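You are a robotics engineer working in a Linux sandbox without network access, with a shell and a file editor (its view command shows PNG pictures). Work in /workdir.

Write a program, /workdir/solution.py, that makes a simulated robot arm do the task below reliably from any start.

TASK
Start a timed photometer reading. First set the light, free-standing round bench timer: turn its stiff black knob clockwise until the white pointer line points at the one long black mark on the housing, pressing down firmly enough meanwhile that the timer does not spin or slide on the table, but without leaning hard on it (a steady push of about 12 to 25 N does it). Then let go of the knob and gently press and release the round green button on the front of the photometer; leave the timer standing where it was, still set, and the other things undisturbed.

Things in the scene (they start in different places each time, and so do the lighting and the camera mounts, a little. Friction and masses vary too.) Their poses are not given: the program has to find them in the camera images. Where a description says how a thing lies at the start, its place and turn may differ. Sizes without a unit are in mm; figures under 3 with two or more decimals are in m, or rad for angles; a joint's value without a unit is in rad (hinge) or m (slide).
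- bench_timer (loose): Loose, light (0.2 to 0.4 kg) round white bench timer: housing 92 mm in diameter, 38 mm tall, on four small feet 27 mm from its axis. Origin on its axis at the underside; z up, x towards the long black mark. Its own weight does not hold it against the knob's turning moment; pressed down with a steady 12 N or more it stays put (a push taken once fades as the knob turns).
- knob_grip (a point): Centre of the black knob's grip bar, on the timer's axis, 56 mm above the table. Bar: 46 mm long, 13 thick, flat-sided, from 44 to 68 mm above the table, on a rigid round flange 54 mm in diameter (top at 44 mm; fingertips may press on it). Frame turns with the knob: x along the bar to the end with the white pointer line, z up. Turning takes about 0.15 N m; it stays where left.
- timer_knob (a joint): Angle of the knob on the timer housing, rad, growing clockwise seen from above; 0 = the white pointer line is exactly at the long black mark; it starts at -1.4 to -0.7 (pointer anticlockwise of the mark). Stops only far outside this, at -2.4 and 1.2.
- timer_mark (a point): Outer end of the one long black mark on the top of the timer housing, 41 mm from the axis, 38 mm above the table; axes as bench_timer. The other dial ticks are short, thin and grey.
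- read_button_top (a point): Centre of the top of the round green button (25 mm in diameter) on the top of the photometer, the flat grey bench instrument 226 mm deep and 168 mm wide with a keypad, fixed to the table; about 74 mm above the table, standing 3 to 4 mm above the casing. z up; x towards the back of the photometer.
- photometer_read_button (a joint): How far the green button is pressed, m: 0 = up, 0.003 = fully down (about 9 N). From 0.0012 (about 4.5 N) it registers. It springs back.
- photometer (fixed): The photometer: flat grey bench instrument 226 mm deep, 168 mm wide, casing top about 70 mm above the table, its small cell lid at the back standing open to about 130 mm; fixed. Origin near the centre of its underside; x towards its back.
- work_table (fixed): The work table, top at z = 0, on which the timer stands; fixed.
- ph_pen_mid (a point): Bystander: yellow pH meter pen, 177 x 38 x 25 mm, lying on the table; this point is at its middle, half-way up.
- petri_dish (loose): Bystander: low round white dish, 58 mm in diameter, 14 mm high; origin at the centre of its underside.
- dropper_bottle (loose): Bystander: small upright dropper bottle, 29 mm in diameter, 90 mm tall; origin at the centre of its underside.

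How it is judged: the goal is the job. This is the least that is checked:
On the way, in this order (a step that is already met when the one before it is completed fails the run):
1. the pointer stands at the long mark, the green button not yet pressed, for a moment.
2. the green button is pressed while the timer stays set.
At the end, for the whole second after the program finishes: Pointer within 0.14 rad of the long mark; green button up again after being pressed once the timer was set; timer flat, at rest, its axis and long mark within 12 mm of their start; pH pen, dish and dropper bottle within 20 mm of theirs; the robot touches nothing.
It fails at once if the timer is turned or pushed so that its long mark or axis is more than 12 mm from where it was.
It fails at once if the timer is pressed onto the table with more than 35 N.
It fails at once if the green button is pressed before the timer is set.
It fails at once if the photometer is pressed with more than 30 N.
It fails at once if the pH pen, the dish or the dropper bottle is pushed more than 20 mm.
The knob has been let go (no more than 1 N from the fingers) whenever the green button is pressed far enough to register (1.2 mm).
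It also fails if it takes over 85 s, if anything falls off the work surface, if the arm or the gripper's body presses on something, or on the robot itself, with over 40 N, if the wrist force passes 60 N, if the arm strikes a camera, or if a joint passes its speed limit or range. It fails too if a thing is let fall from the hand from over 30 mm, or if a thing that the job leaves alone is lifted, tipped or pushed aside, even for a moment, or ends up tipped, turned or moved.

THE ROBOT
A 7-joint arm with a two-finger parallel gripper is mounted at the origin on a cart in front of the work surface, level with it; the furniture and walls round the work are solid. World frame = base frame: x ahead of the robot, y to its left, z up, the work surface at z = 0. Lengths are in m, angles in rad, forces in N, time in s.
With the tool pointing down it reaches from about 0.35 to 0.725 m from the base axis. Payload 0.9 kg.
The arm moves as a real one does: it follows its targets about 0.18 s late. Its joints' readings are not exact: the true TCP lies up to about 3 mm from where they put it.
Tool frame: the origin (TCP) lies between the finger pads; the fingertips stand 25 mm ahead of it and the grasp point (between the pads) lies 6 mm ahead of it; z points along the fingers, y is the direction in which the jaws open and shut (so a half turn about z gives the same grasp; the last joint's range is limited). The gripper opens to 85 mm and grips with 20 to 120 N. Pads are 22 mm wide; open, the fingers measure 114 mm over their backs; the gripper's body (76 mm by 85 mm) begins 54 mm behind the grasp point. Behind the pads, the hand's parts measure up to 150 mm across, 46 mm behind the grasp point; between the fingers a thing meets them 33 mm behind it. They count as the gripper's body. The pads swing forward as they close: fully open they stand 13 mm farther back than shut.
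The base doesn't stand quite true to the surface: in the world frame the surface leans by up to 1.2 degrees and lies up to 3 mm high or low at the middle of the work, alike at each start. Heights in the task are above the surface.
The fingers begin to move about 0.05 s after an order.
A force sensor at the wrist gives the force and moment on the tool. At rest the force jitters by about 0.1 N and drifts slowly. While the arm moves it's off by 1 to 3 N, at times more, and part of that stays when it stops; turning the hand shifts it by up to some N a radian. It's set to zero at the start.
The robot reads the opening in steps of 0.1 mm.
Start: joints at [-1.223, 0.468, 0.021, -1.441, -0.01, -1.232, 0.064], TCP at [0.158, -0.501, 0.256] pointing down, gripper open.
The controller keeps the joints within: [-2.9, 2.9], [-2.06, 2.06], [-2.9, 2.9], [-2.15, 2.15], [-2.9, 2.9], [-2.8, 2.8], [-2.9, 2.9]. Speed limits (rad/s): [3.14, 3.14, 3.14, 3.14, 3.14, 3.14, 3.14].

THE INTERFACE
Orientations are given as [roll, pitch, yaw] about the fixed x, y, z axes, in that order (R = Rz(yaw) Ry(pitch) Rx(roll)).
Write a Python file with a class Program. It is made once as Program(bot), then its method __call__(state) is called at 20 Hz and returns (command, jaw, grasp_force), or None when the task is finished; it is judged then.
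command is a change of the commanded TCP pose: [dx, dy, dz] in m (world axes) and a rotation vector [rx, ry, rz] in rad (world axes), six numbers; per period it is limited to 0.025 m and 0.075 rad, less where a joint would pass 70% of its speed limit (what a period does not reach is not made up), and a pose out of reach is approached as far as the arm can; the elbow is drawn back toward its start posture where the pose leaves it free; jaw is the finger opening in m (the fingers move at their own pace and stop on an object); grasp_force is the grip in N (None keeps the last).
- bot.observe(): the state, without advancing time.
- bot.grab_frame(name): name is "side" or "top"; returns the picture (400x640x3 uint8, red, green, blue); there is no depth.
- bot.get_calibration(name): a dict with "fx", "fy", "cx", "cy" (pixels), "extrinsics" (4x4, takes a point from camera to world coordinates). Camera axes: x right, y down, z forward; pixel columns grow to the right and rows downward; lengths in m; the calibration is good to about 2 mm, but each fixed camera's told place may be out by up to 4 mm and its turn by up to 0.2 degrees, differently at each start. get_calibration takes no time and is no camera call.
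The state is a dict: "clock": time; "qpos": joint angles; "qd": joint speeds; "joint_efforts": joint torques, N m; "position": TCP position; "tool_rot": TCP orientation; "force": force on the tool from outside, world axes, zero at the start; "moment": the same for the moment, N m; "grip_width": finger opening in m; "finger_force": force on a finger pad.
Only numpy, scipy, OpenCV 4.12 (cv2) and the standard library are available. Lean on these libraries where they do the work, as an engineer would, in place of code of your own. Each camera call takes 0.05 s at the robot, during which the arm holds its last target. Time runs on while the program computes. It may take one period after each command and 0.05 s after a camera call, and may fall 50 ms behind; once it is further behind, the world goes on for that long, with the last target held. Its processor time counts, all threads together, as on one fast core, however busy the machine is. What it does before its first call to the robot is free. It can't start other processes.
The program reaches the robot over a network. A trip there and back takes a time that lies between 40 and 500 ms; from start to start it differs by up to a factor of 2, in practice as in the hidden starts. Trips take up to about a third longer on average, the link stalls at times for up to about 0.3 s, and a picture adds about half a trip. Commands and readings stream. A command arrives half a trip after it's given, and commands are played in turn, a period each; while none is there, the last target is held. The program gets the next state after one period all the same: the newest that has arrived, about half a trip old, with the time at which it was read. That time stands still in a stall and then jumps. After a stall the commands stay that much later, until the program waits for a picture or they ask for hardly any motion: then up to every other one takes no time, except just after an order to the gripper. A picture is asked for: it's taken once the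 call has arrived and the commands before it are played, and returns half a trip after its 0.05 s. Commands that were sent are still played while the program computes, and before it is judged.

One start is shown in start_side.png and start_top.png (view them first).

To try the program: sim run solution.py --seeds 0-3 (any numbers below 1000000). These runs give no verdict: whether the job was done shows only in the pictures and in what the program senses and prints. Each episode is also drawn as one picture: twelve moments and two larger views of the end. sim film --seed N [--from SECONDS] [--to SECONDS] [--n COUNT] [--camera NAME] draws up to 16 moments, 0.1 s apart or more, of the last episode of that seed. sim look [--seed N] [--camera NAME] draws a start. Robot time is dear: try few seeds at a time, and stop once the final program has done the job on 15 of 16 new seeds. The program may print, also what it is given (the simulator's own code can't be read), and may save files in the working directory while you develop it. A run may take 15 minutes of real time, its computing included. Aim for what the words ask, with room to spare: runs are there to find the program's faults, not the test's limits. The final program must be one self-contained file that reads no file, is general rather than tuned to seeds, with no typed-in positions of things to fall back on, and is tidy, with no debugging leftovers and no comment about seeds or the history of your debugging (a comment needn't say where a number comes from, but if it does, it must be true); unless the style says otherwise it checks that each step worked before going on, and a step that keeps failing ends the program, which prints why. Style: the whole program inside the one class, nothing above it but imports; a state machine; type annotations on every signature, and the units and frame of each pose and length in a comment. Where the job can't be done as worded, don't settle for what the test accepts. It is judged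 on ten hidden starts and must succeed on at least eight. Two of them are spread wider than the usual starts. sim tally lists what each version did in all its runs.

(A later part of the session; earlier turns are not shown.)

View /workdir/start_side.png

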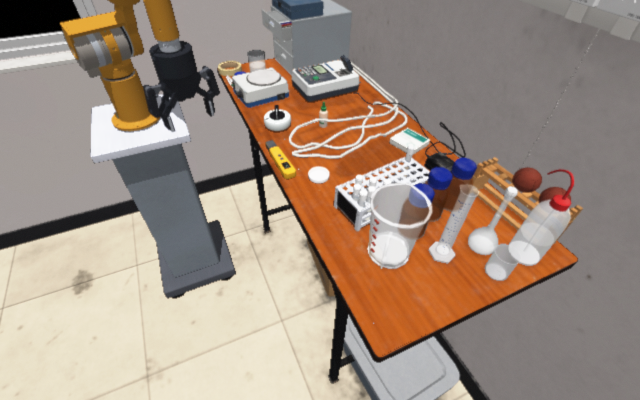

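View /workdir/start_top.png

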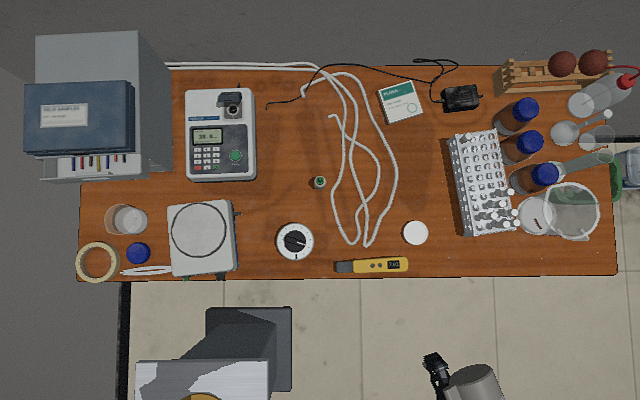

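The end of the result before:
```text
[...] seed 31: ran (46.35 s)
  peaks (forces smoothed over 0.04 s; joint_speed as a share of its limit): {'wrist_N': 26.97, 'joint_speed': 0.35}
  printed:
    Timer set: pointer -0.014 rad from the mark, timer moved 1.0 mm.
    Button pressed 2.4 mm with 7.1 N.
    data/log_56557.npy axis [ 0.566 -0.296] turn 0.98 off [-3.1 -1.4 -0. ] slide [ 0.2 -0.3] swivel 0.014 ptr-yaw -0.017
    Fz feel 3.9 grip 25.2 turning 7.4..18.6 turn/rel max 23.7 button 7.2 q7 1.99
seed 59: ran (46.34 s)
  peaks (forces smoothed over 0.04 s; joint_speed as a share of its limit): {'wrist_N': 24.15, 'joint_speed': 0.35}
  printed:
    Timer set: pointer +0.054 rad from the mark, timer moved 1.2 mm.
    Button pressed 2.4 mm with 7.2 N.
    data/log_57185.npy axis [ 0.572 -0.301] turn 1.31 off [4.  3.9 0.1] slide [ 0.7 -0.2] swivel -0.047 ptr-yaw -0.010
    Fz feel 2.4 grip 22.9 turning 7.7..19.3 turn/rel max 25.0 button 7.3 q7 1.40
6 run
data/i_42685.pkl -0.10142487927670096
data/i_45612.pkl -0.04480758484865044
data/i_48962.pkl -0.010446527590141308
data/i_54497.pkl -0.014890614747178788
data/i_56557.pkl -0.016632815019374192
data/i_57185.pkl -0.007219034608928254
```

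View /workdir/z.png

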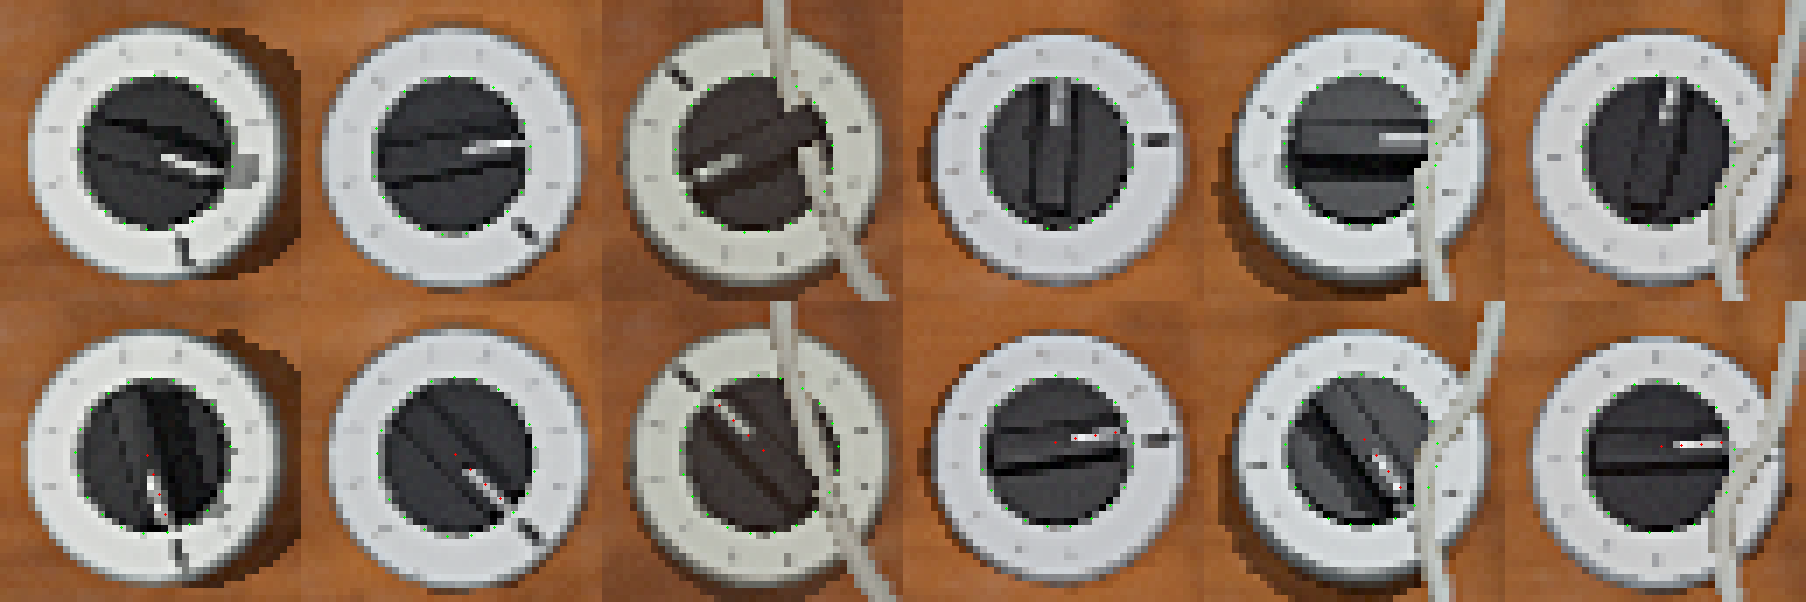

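```bash
cd /workdir; cat > pj.py <<'E'
import numpy as np,sys
np.set_printoptions(precision=1,suppress=True,linewidth=160,floatmode='fixed')
L=np.load(sys.argv[1]); a=np.argmax((L[:,1]==2)&(L[:,14]>2)); b=np.where(L[:,1]==4)[0][-1]+16
for i in range(a,b,int(sys.argv[2])): print(i,int(L[i,1]),'cmd',(L[i,2:5]-L[a,2:5])*1e3,'pos',(L[i,7:10]-L[a,7:10])*1e3,'y%.2f/%.2f j%.0f'%(L[i,5]-L[a,5],L[i,10]-L[a,10],L[i,11]*1e3),'q2346',(L[i,19:]-L[a,19:])[[1,2,3,5]]*1e3,'F',L[i,12:15],'%.2f'%L[i,17])
E
python3 pj.py data/log_56557.npy 3; echo; python3 pj.py data/log_48962.npy 4
```

```text
338 2 cmd [0.0 0.0 0.0] pos [0.0 0.0 0.0] y0.00/0.00 j18 q2346 [0.0 0.0 0.0 0.0] F [-0.7  0.6  2.7] -0.01
341 2 cmd [0.0 0.0 0.0] pos [ 0.0 -0.0 -0.1] y0.00/0.00 j18 q2346 [ 0.3 -1.3  0.3  0.4] F [-1.8  1.4  6.3] -0.01
344 2 cmd [0.0 0.0 0.0] pos [ 0.1 -0.0 -0.1] y0.00/0.00 j18 q2346 [ 0.5 -2.2  0.5  0.5] F [-2.1  1.6  7.0] -0.01
347 2 cmd [0.0 0.0 0.0] pos [ 0.1 -0.0 -0.1] y0.00/0.00 j18 q2346 [ 0.6 -3.0  0.6  0.5] F [-2.3  1.6  7.3] -0.02
350 2 cmd [-0.1  0.1 -0.3] pos [ 0.1 -0.0 -0.1] y0.00/0.00 j18 q2346 [ 0.7 -3.6  0.8  0.5] F [-2.2  1.7  7.2] -0.02
353 2 cmd [-0.2  0.1 -0.5] pos [ 0.1 -0.0 -0.1] y0.00/0.00 j18 q2346 [ 0.8 -4.2  0.9  0.6] F [-2.3  1.7  7.7] -0.00
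356 2 cmd [-0.3  0.2 -0.8] pos [ 0.1 -0.1 -0.1] y0.00/0.00 j18 q2346 [ 0.8 -4.9  0.9  0.8] F [-2.7  2.0  8.3] 0.00
359 2 cmd [-0.4  0.3 -1.0] pos [ 0.1 -0.1 -0.1] y0.00/-0.00 j18 q2346 [ 0.9 -5.6  0.9  1.1] F [-3.1  2.3  9.0] -0.02
362 2 cmd [-0.6  0.4 -1.2] pos [ 0.1 -0.1 -0.2] y0.00/-0.00 j18 q2346 [ 0.9 -6.3  0.9  1.5] F [-3.6  2.5  9.6] -0.02
365 2 cmd [-0.7  0.5 -1.5] pos [ 0.1 -0.1 -0.2] y0.00/-0.00 j18 q2346 [ 0.9 -6.9  0.9  1.8] F [-3.9  2.8  9.9] -0.01
368 2 cmd [-0.9  0.7 -1.7] pos [ 0.2 -0.1 -0.2] y0.00/-0.00 j18 q2346 [ 0.9 -7.6  0.9  2.1] F [-4.5  3.1 10.2] -0.03
371 2 cmd [-1.1  0.8 -1.9] pos [ 0.2 -0.1 -0.1] y0.00/-0.00 j18 q2346 [ 0.9 -8.2  0.9  2.5] F [-4.9  3.2 10.6] -0.02
374 2 cmd [-1.3  0.9 -2.1] pos [ 0.2 -0.2 -0.1] y0.00/-0.00 j18 q2346 [ 0.9 -8.8  0.9  2.9] F [-5.3  3.6 11.0] -0.04
377 2 cmd [-1.5  1.1 -2.2] pos [ 0.2 -0.1 -0.2] y0.00/-0.00 j18 q2346 [ 0.9 -9.5  0.3  3.6] F [-5.7  3.7 14.0] -0.01
380 2 cmd [-1.6  1.1 -2.2] pos [ 0.1 -0.1 -0.3] y0.00/-0.00 j18 q2346 [  0.8 -10.1  -0.0   4.2] F [-6.0  4.1 16.3] 0.00
383 2 cmd [-1.6  1.1 -2.2] pos [ 0.6 -0.1 -0.2] y0.00/0.00 j16 q2346 [  0.8 -10.5  -0.1   5.9] F [-2.7  4.0 18.7] 0.04
386 2 cmd [-1.6  1.1 -2.2] pos [ 0.9 -0.1 -0.3] y0.00/-0.00 j14 q2346 [  0.7 -11.1  -0.3   7.3] F [-9.4  5.7 23.3] -0.08
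389 2 cmd [-1.6  1.1 -2.2] pos [ 0.7 -0.2 -0.2] y0.00/-0.00 j13 q2346 [  0.7 -11.6  -0.3   7.2] F [-7.3  6.1 25.1] -0.17
392 2 cmd [-1.6  1.1 -2.2] pos [ 0.7 -0.2 -0.2] y0.00/-0.00 j13 q2346 [  0.7 -11.8  -0.3   7.2] F [-6.9  5.7 24.9] -0.13
395 2 cmd [-1.6  1.1 -2.2] pos [ 0.7 -0.2 -0.2] y0.00/-0.00 j13 q2346 [  0.7 -12.2  -0.3   7.2] F [-6.6  5.6 24.2] -0.16
398 2 cmd [-1.6  1.1 -2.2] pos [ 0.7 -0.2 -0.2] y0.00/-0.00 j13 q2346 [  0.7 -12.4  -0.3   7.3] F [-6.3  5.3 23.8] -0.15
401 3 cmd [-1.9  1.4 -2.2] pos [ 0.7 -0.2 -0.2] y-0.00/-0.00 j13 q2346 [  0.7 -12.6  -0.3   7.3] F [-6.0  5.1 23.5] -0.14
404 3 cmd [-2.1  1.6 -2.1] pos [ 0.7 -0.2 -0.2] y-0.02/-0.00 j13 q2346 [  0.7 -13.0  -0.3   7.3] F [-5.4  4.9 22.8] -0.17
407 3 cmd [-2.3  1.7 -2.1] pos [ 0.7 -0.1 -0.2] y-0.03/-0.00 j13 q2346 [  0.7 -14.5  -0.3   7.5] F [-4.1  3.9 20.6] -0.07
410 3 cmd [-2.5  1.9 -2.1] pos [ 0.6 -0.1 -0.1] y-0.06/-0.01 j13 q2346 [  0.8 -17.1  -0.3   8.3] F [-3.9  3.0 18.1] 0.15
413 3 cmd [-2.6  2.0 -2.2] pos [ 0.6 -0.1 -0.1] y-0.09/-0.03 j13 q2346 [  0.9 -21.6  -0.4   9.6] F [-2.7  2.5 13.9] 0.15
416 3 cmd [-2.7  2.1 -2.4] pos [ 0.6 -0.0 -0.0] y-0.13/-0.06 j12 q2346 [  0.9 -27.1  -0.5  11.4] F [-1.3  1.5  9.3] 0.14
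419 3 cmd [-2.7  2.1 -2.6] pos [ 0.5  0.0 -0.0] y-0.17/-0.09 j12 q2346 [  1.3 -33.4  -0.4  13.1] F [0.2 0.5 9.9] 0.14
422 3 cmd [-2.6  2.1 -2.7] pos [ 0.5  0.1 -0.0] y-0.22/-0.12 j12 q2346 [  1.9 -41.7   0.0  14.9] F [ 1.9 -0.1 11.5] 0.14
425 3 cmd [-2.6  2.1 -2.9] pos [ 0.5  0.1 -0.0] y-0.26/-0.16 j12 q2346 [  3.0 -48.5   1.7  14.9] F [ 1.5 -0.6 13.1] 0.14
428 3 cmd [-2.5  2.1 -3.0] pos [ 0.5  0.0 -0.0] y-0.31/-0.20 j12 q2346 [  4.4 -56.4   3.7  14.9] F [-0.1  0.3 14.4] 0.12
431 3 cmd [-2.6  2.1 -3.1] pos [ 0.6  0.0 -0.1] y-0.35/-0.24 j12 q2346 [  5.9 -64.5   5.9  14.7] F [-0.6  1.1 15.5] 0.14
434 3 cmd [-2.6  2.2 -3.2] pos [ 0.6 -0.0 -0.1] y-0.40/-0.28 j12 q2346 [  7.0 -70.6   7.5  14.6] F [-1.6  0.8 16.3] 0.16
437 3 cmd [-2.7  2.2 -3.3] pos [ 0.7 -0.0 -0.1] y-0.44/-0.33 j12 q2346 [  8.7 -79.6   9.9  14.1] F [-1.4  1.7 17.2] 0.14
440 3 cmd [-2.8  2.3 -3.3] pos [ 0.7 -0.0 -0.1] y-0.49/-0.38 j12 q2346 [  9.9 -86.6  11.7  14.0] F [-1.4  1.5 17.3] 0.15
443 3 cmd [-2.8  2.4 -3.4] pos [ 0.7 -0.0 -0.0] y-0.53/-0.42 j12 q2346 [ 11.1 -93.2  13.2  13.9] F [-1.4  1.3 17.6] 0.14
446 3 cmd [-2.9  2.4 -3.4] pos [ 0.8 -0.0 -0.0] y-0.58/-0.46 j12 q2346 [ 12.1 -99.1  14.6  13.9] F [-1.3  1.6 17.5] 0.15
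449 3 cmd [-2.9  2.5 -3.5] pos [ 0.8 -0.1 -0.0] y-0.62/-0.51 j12 q2346 [  13.2 -105.3   16.0   13.9] F [-0.5  1.5 17.0] 0.14
452 3 cmd [-2.9  2.6 -3.5] pos [ 0.8 -0.1 -0.0] y-0.67/-0.55 j12 q2346 [  14.2 -110.5   17.2   13.8] F [-0.6  1.2 17.2] 0.15
455 3 cmd [-3.0  2.6 -3.6] pos [ 0.8 -0.1 -0.0] y-0.71/-0.60 j12 q2346 [  15.2 -116.1   18.5   13.7] F [-0.8  0.8 17.7] 0.14
458 3 cmd [-3.0  2.6 -3.6] pos [ 0.9 -0.1 -0.0] y-0.76/-0.65 j12 q2346 [  16.1 -121.0   19.7   13.6] F [-0.8  0.9 17.0] 0.15
461 3 cmd [-3.1  2.7 -3.7] pos [ 0.9 -0.1 -0.0] y-0.80/-0.69 j12 q2346 [  17.0 -125.6   20.8   13.5] F [-0.9  1.1 17.7] 0.14
464 3 cmd [-3.1  2.7 -3.7] pos [ 0.9 -0.1 -0.0] y-0.85/-0.74 j12 q2346 [  17.9 -130.0   21.9   13.4] F [-0.5  1.0 17.5] 0.16
467 3 cmd [-3.1  2.8 -3.8] pos [ 0.9 -0.2 -0.0] y-0.89/-0.78 j12 q2346 [  18.7 -134.1   22.9   13.3] F [-0.6  1.2 17.5] 0.15
470 3 cmd [-3.1  2.8 -3.8] pos [ 1.0 -0.2 -0.0] y-0.94/-0.82 j12 q2346 [  19.4 -137.8   23.8   13.2] F [-0.8  0.8 18.3] 0.17
473 3 cmd [-3.2  2.8 -3.9] pos [ 1.0 -0.2 -0.0] y-0.98/-0.87 j12 q2346 [  20.2 -141.5   24.7   13.0] F [-0.9  0.9 17.4] 0.14
476 3 cmd [-3.2  2.8 -2.6] pos [ 1.0 -0.2 -0.0] y-0.98/-0.92 j12 q2346 [  20.9 -145.2   25.6   12.9] F [-0.4  0.6 18.2] 0.14
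479 3 cmd [-3.2  2.8 -2.6] pos [ 1.0 -0.2  0.0] y-0.98/-0.96 j12 q2346 [  21.3 -147.2   26.0   12.9] F [ 0.3  0.3 16.8] 0.15
482 4 cmd [-3.1  2.8 -2.4] pos [ 1.0 -0.2  0.0] y-0.98/-0.97 j12 q2346 [  21.3 -147.2   26.0   12.8] F [ 1.0 -0.1 16.4] 0.16
485 4 cmd [-3.2  2.8 -2.0] pos [ 1.1 -0.2 -0.1] y-0.98/-0.97 j12 q2346 [  21.2 -143.0   26.1   11.8] F [-1.4 -0.4 22.1] 0.15
488 4 cmd [-3.3  2.8 -1.5] pos [ 1.2 -0.2 -0.0] y-0.98/-0.98 j12 q2346 [  20.6 -137.2   26.0   10.6] F [-2.8  0.3 21.4] 0.15
491 4 cmd [-3.4  2.8 -1.1] pos [ 1.2 -0.2 -0.0] y-0.98/-0.98 j12 q2346 [  19.5 -130.5   25.1   10.1] F [-2.7 -0.1 18.8] 0.16
494 4 cmd [-3.4  2.8 -0.7] pos [ 1.2 -0.2  0.0] y-0.98/-0.98 j12 q2346 [  18.4 -124.8   23.6   10.2] F [-0.8 -1.3 15.9] 0.15
497 4 cmd [-3.4  2.7 -0.4] pos [ 1.1 -0.2  0.0] y-0.98/-0.98 j12 q2346 [  17.2 -119.1   22.2   10.4] F [ 0.9 -2.4 12.6] 0.14
500 4 cmd [-3.4  2.6 -0.2] pos [ 1.1 -0.2  0.0] y-0.98/-0.98 j12 q2346 [  15.9 -113.4   20.6   10.8] F [ 1.6 -2.9 10.9] 0.15
503 4 cmd [-3.3  2.5 -0.1] pos [ 1.1 -0.2  0.1] y-0.98/-0.98 j12 q2346 [  14.9 -108.3   19.3   11.1] F [ 2.0 -3.1  9.5] 0.16
506 4 cmd [-3.2  2.4  0.1] pos [ 1.1 -0.1  0.1] y-0.98/-0.98 j12 q2346 [  14.1 -103.4   18.3   11.1] F [ 2.0 -3.1  9.0] 0.13
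509 4 cmd [-3.1  2.2  0.3] pos [ 1.1 -0.2  0.1] y-0.98/-0.98 j12 q2346 [ 13.3 -98.8  17.3  11.0] F [ 2.1 -2.9  8.5] 0.14
512 4 cmd [-3.1  2.1  0.5] pos [ 1.1 -0.2  0.1] y-0.98/-0.98 j12 q2346 [ 12.6 -94.7  16.5  11.0] F [ 1.7 -2.7  8.3] 0.12
515 4 cmd [-3.0  2.0  0.7] pos [ 1.1 -0.2  0.1] y-0.98/-0.98 j12 q2346 [ 11.9 -90.6  15.7  11.0] F [ 1.3 -2.3  8.2] 0.11
518 4 cmd [-3.0  1.9  0.8] pos [ 1.2 -0.2  0.1] y-0.98/-0.98 j12 q2346 [ 11.3 -86.5  14.9  10.9] F [ 0.9 -2.1  7.9] 0.09
521 4 cmd [-2.9  1.8  1.0] pos [ 1.2 -0.2  0.1] y-0.98/-0.98 j12 q2346 [ 10.7 -82.8  14.2  10.9] F [ 0.6 -1.8  7.7] 0.11
524 4 cmd [-2.9  1.8  1.1] pos [ 1.2 -0.2  0.1] y-0.98/-0.98 j12 q2346 [ 10.1 -79.3  13.4  10.9] F [ 0.6 -1.7  7.3] 0.08
527 4 cmd [-2.9  1.7  1.3] pos [ 1.2 -0.2  0.1] y-0.98/-0.98 j12 q2346 [  9.6 -76.1  12.8  10.9] F [ 0.5 -1.5  6.9] 0.08
530 4 cmd [-2.9  1.6  1.4] pos [ 1.2 -0.2  0.1] y-0.98/-0.98 j12 q2346 [  9.1 -73.0  12.1  10.9] F [ 0.6 -1.7  6.4] 0.06
533 4 cmd [-2.8  1.6  1.5] pos [ 1.2 -0.2  0.1] y-0.98/-0.98 j12 q2346 [  8.6 -70.0  11.6  10.7] F [ 0.8 -1.8  5.7] 0.06
536 4 cmd [-2.8  1.6  1.5] pos [ 1.2 -0.2  0.1] y-0.98/-0.98 j13 q2346 [  8.2 -67.4  11.1  10.7] F [ 1.6 -2.2  3.8] 0.07
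539 5 cmd [-2.8  1.6  3.7] pos [-0.6  2.4 -0.2] y-0.98/-0.98 j25 q2346 [  6.9 -63.9   8.0   4.1] F [-3.4  3.4 10.4] -0.01
542 5 cmd [-2.8  1.6 15.1] pos [-0.6  2.4 -0.2] y-0.98/-0.98 j25 q2346 [  6.5 -61.5   7.4   4.1] F [-3.5  3.3  9.8] 0.01
545 5 cmd [-2.8  1.6 34.2] pos [-0.5  2.3  0.3] y-0.98/-0.98 j25 q2346 [  5.3 -59.0   6.9   4.1] F [ 0.2 -0.0 -0.7] 0.01
548 5 cmd [-2.8  1.6 58.0] pos [-3.1  2.9  7.7] y-0.98/-0.98 j25 q2346 [ -6.7 -53.8   6.9 -14.3] F [ 0.3 -0.1 -0.4] -0.00
551 5 cmd [-2.8  1.6 82.5] pos [-3.7  2.4 25.2] y-0.98/-0.98 j25 q2346 [-29.9 -48.8  17.3 -47.8] F [ 0.3 -0.6  0.7] -0.00

322 2 cmd [0.0 0.0 0.0] pos [0.0 0.0 0.0] y0.00/0.00 j18 q2346 [0.0 0.0 0.0 0.0] F [-0.6  0.6  2.2] -0.01
326 2 cmd [0.0 0.0 0.0] pos [ 0.0 -0.0 -0.1] y0.00/0.00 j18 q2346 [ 0.5 -1.7  0.4  0.3] F [-1.6  1.9  7.0] -0.02
330 2 cmd [0.0 0.0 0.0] pos [ 0.0 -0.1 -0.1] y0.00/0.00 j18 q2346 [ 0.7 -3.2  0.8  0.4] F [-2.0  2.1  7.9] -0.02
334 2 cmd [-0.1  0.1 -0.3] pos [ 0.0 -0.1 -0.1] y0.00/0.00 j18 q2346 [ 0.9 -4.2  1.0  0.4] F [-2.1  2.1  8.1] -0.02
338 2 cmd [-0.2  0.2 -0.6] pos [ 0.1 -0.1 -0.2] y0.00/0.00 j18 q2346 [ 1.1 -5.3  1.1  0.6] F [-2.3  2.4  8.9] -0.00
342 2 cmd [-0.4  0.4 -0.9] pos [ 0.1 -0.1 -0.2] y0.00/-0.00 j18 q2346 [ 1.2 -6.2  1.2  0.9] F [-2.8  2.6 10.0] 0.01
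346 2 cmd [-0.5  0.5 -1.1] pos [ 0.1 -0.1 -0.2] y0.00/-0.00 j18 q2346 [ 1.2 -7.3  1.1  1.4] F [-3.4  3.0 11.0] -0.03
350 2 cmd [-0.7  0.7 -1.4] pos [ 0.1 -0.1 -0.2] y0.00/-0.00 j18 q2346 [ 1.3 -8.2  1.1  1.8] F [-3.9  3.4 11.6] -0.02
354 2 cmd [-1.0  0.9 -1.6] pos [ 0.1 -0.1 -0.2] y0.00/-0.00 j18 q2346 [ 1.3 -9.1  1.1  2.2] F [-4.4  3.7 11.6] -0.03
358 2 cmd [-1.2  1.1 -1.8] pos [ 0.1 -0.1 -0.2] y0.00/-0.00 j18 q2346 [  1.4 -10.0   1.1   2.7] F [-5.0  3.8 11.8] -0.01
362 2 cmd [-1.5  1.3 -2.0] pos [ 0.1 -0.1 -0.2] y0.00/-0.00 j18 q2346 [  1.3 -10.9   0.7   3.5] F [-5.2  4.1 14.0] -0.03
366 2 cmd [-1.6  1.4 -2.1] pos [ 0.1 -0.1 -0.3] y0.00/-0.00 j18 q2346 [  1.3 -11.8   0.2   4.4] F [-5.4  4.5 17.2] -0.01
370 2 cmd [-1.6  1.4 -2.1] pos [-0.4 -0.6 -0.2] y0.00/-0.00 j14 q2346 [  1.2 -13.5  -0.1   4.9] F [-5.6  4.9 21.7] 0.09
374 2 cmd [-1.6  1.4 -2.1] pos [ 0.1 -0.4 -0.2] y0.00/0.00 j13 q2346 [  1.2 -13.5  -0.0   5.8] F [-5.6  4.3 24.1] 0.14
378 2 cmd [-1.6  1.4 -2.1] pos [ 0.1 -0.4 -0.2] y0.00/0.00 j13 q2346 [  1.2 -13.6  -0.0   5.8] F [-5.1  4.7 23.8] 0.13
382 2 cmd [-1.6  1.4 -2.1] pos [ 0.1 -0.4 -0.2] y0.00/0.00 j13 q2346 [  1.2 -14.1  -0.0   5.8] F [-5.0  3.9 22.5] 0.11
386 3 cmd [-1.8  1.5 -2.0] pos [ 0.1 -0.4 -0.2] y-0.00/0.00 j13 q2346 [  1.2 -14.5  -0.0   5.9] F [-4.6  3.9 22.0] 0.13
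390 3 cmd [-2.0  1.8 -2.0] pos [ 0.0 -0.4 -0.2] y-0.02/0.00 j13 q2346 [  1.2 -15.5  -0.1   6.2] F [-4.6  3.7 20.7] 0.14
394 3 cmd [-2.3  1.9 -2.0] pos [ 0.0 -0.3 -0.1] y-0.05/-0.01 j13 q2346 [  1.3 -18.6  -0.1   7.2] F [-4.2  2.8 16.3] 0.15
398 3 cmd [-2.5  2.0 -2.2] pos [-0.0 -0.3 -0.1] y-0.09/-0.03 j13 q2346 [  1.4 -23.9  -0.2   8.8] F [-2.8  1.3 11.0] 0.14
402 3 cmd [-2.5  2.1 -2.4] pos [-0.1 -0.2 -0.1] y-0.14/-0.07 j13 q2346 [  2.1 -32.4   0.0  10.9] F [-0.3  0.4 14.4] 0.15
406 3 cmd [-2.5  2.1 -2.6] pos [-0.2 -0.2 -0.1] y-0.20/-0.11 j13 q2346 [  3.7 -42.9   2.0  11.6] F [-0.5  0.3 15.7] 0.14
410 3 cmd [-2.6  2.1 -2.6] pos [-0.1 -0.2 -0.1] y-0.26/-0.17 j13 q2346 [  5.9 -55.7   5.0  11.5] F [-1.2  1.4 17.7] 0.15
414 3 cmd [-2.7  2.2 -2.7] pos [-0.1 -0.2 -0.1] y-0.32/-0.23 j13 q2346 [  8.0 -67.2   7.6  11.4] F [-2.8  2.1 18.8] 0.14
418 3 cmd [-2.9  2.3 -2.7] pos [-0.1 -0.2 -0.1] y-0.38/-0.29 j13 q2346 [ 10.2 -79.0  10.4  11.0] F [-2.0  1.2 18.6] 0.15
422 3 cmd [-3.0  2.4 -2.7] pos [-0.1 -0.2 -0.1] y-0.44/-0.35 j13 q2346 [ 12.1 -89.0  12.7  10.6] F [-2.4  1.7 19.1] 0.14
426 3 cmd [-3.1  2.5 -2.8] pos [-0.1 -0.2 -0.1] y-0.50/-0.41 j13 q2346 [ 14.0 -99.1  15.1  10.3] F [-1.8  1.4 18.5] 0.14
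430 3 cmd [-3.2  2.6 -2.8] pos [-0.1 -0.2 -0.1] y-0.56/-0.47 j13 q2346 [  15.8 -108.1   17.1    9.9] F [-2.3  1.3 18.2] 0.16
434 3 cmd [-3.3  2.7 -2.9] pos [-0.1 -0.2 -0.1] y-0.62/-0.53 j13 q2346 [  17.4 -116.1   19.0    9.6] F [-1.6  1.2 18.3] 0.15
438 3 cmd [-3.4  2.8 -2.9] pos [-0.1 -0.2 -0.0] y-0.68/-0.59 j13 q2346 [  18.9 -123.9   20.7    9.3] F [-0.9  1.7 18.1] 0.15
442 3 cmd [-3.4  2.8 -3.0] pos [-0.1 -0.2 -0.0] y-0.74/-0.65 j13 q2346 [  20.4 -131.1   22.4    9.0] F [-1.4  1.0 18.2] 0.16
446 3 cmd [-3.5  2.9 -3.0] pos [-0.1 -0.2 -0.0] y-0.80/-0.71 j13 q2346 [  21.8 -137.8   23.9    8.6] F [-1.2  1.0 18.8] 0.15
450 3 cmd [-3.6  2.9 -3.1] pos [-0.1 -0.2 -0.0] y-0.86/-0.77 j13 q2346 [  23.1 -144.0   25.3    8.2] F [-1.0  1.0 18.3] 0.15
454 3 cmd [-3.6  3.0 -3.1] pos [-0.1 -0.2 -0.0] y-0.92/-0.83 j13 q2346 [  24.4 -150.0   26.8    7.8] F [-0.9  0.8 18.5] 0.14
458 3 cmd [-3.7  3.1 -3.1] pos [-0.1 -0.2 -0.0] y-0.98/-0.87 j13 q2346 [  25.2 -153.7   27.6    7.6] F [-1.4  1.3 18.2] 0.14
462 3 cmd [-3.7  3.1 -3.2] pos [-0.1 -0.2 -0.0] y-1.04/-0.95 j13 q2346 [  26.6 -160.0   29.0    7.2] F [-0.9  1.0 18.6] 0.15
466 3 cmd [-3.8  3.1 -3.2] pos [-0.1 -0.2 -0.0] y-1.10/-1.00 j13 q2346 [  27.6 -164.5   30.1    6.9] F [-1.3  0.3 18.5] 0.16
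470 3 cmd [-3.8  3.2 -3.3] pos [-0.1 -0.2 -0.0] y-1.16/-1.07 j13 q2346 [  28.6 -168.9   31.2    6.5] F [-0.5  0.4 18.7] 0.14
474 3 cmd [-3.8  3.2 -3.3] pos [-0.1 -0.2 -0.0] y-1.22/-1.12 j13 q2346 [  29.5 -172.8   32.1    6.3] F [-0.8  0.5 18.8] 0.14
478 3 cmd [-3.9  3.2 -2.0] pos [-0.1 -0.2 -0.0] y-1.23/-1.18 j13 q2346 [  30.3 -176.5   32.9    6.0] F [-0.2  0.5 18.2] 0.13
482 4 cmd [-3.8  3.2 -1.9] pos [-0.1 -0.2  0.0] y-1.23/-1.22 j13 q2346 [  30.5 -177.3   33.1    5.8] F [ 0.5 -0.1 17.0] 0.15
486 4 cmd [-3.9  3.2 -1.3] pos [ 0.1 -0.2 -0.1] y-1.23/-1.23 j13 q2346 [  30.1 -171.6   33.1    4.6] F [-2.0  0.4 23.3] 0.12
490 4 cmd [-4.1  3.2 -0.7] pos [ 0.1 -0.2 -0.0] y-1.23/-1.23 j13 q2346 [  28.4 -161.8   32.1    3.7] F [-2.5  0.1 19.1] 0.12
494 4 cmd [-4.1  3.1 -0.3] pos [ 0.0 -0.2  0.0] y-1.23/-1.23 j13 q2346 [  26.2 -152.2   29.9    3.9] F [ 0.1 -2.2 13.5] 0.12
498 4 cmd [-4.1  3.0  0.1] pos [ 0.0 -0.2  0.1] y-1.23/-1.23 j13 q2346 [  24.0 -143.3   27.4    5.0] F [ 0.9 -2.7 10.9] 0.14
502 4 cmd [-4.0  2.8  0.3] pos [-0.0 -0.1  0.1] y-1.23/-1.23 j13 q2346 [  22.0 -134.6   25.3    5.6] F [ 1.4 -3.1  9.2] 0.11
506 4 cmd [-3.9  2.7  0.6] pos [-0.0 -0.1  0.1] y-1.23/-1.23 j12 q2346 [  20.5 -127.1   23.7    5.8] F [ 1.8 -3.2  7.6] 0.10
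510 4 cmd [-3.8  2.5  0.8] pos [-0.0 -0.1  0.1] y-1.23/-1.23 j12 q2346 [  19.0 -119.5   22.1    5.8] F [ 1.8 -3.1  6.8] 0.08
514 4 cmd [-3.7  2.3  0.9] pos [-0.0 -0.1  0.1] y-1.23/-1.23 j12 q2346 [  17.8 -113.1   20.8    5.8] F [ 1.7 -3.0  6.1] 0.04
518 4 cmd [-3.7  2.3  1.0] pos [-0.0 -0.1  0.1] y-1.23/-1.23 j12 q2346 [  16.5 -106.5   19.6    5.8] F [ 1.7 -2.7  5.6] 0.03
522 5 cmd [-3.7  2.3  3.2] pos [-2.3  2.4 -0.3] y-1.23/-1.23 j25 q2346 [  14.3 -100.8   14.7   -0.1] F [-4.7  4.3 13.3] -0.02
526 5 cmd [-3.7  2.3 20.3] pos [-2.2  2.4 -0.1] y-1.23/-1.23 j25 q2346 [ 12.8 -94.9  13.4   0.1] F [-2.8  2.4  5.6] -0.02
530 5 cmd [-3.7  2.3 49.5] pos [-3.5  3.3  7.0] y-1.23/-1.23 j25 q2346 [ -0.1 -87.5  13.3 -15.5] F [-0.3  0.9 -0.2] -0.01
534 5 cmd [-3.7  2.3 82.3] pos [-4.2  2.9 29.9] y-1.23/-1.23 j25 q2346 [-34.1 -81.2  26.2 -61.9] F [-0.2  1.1  0.0] -0.00
```

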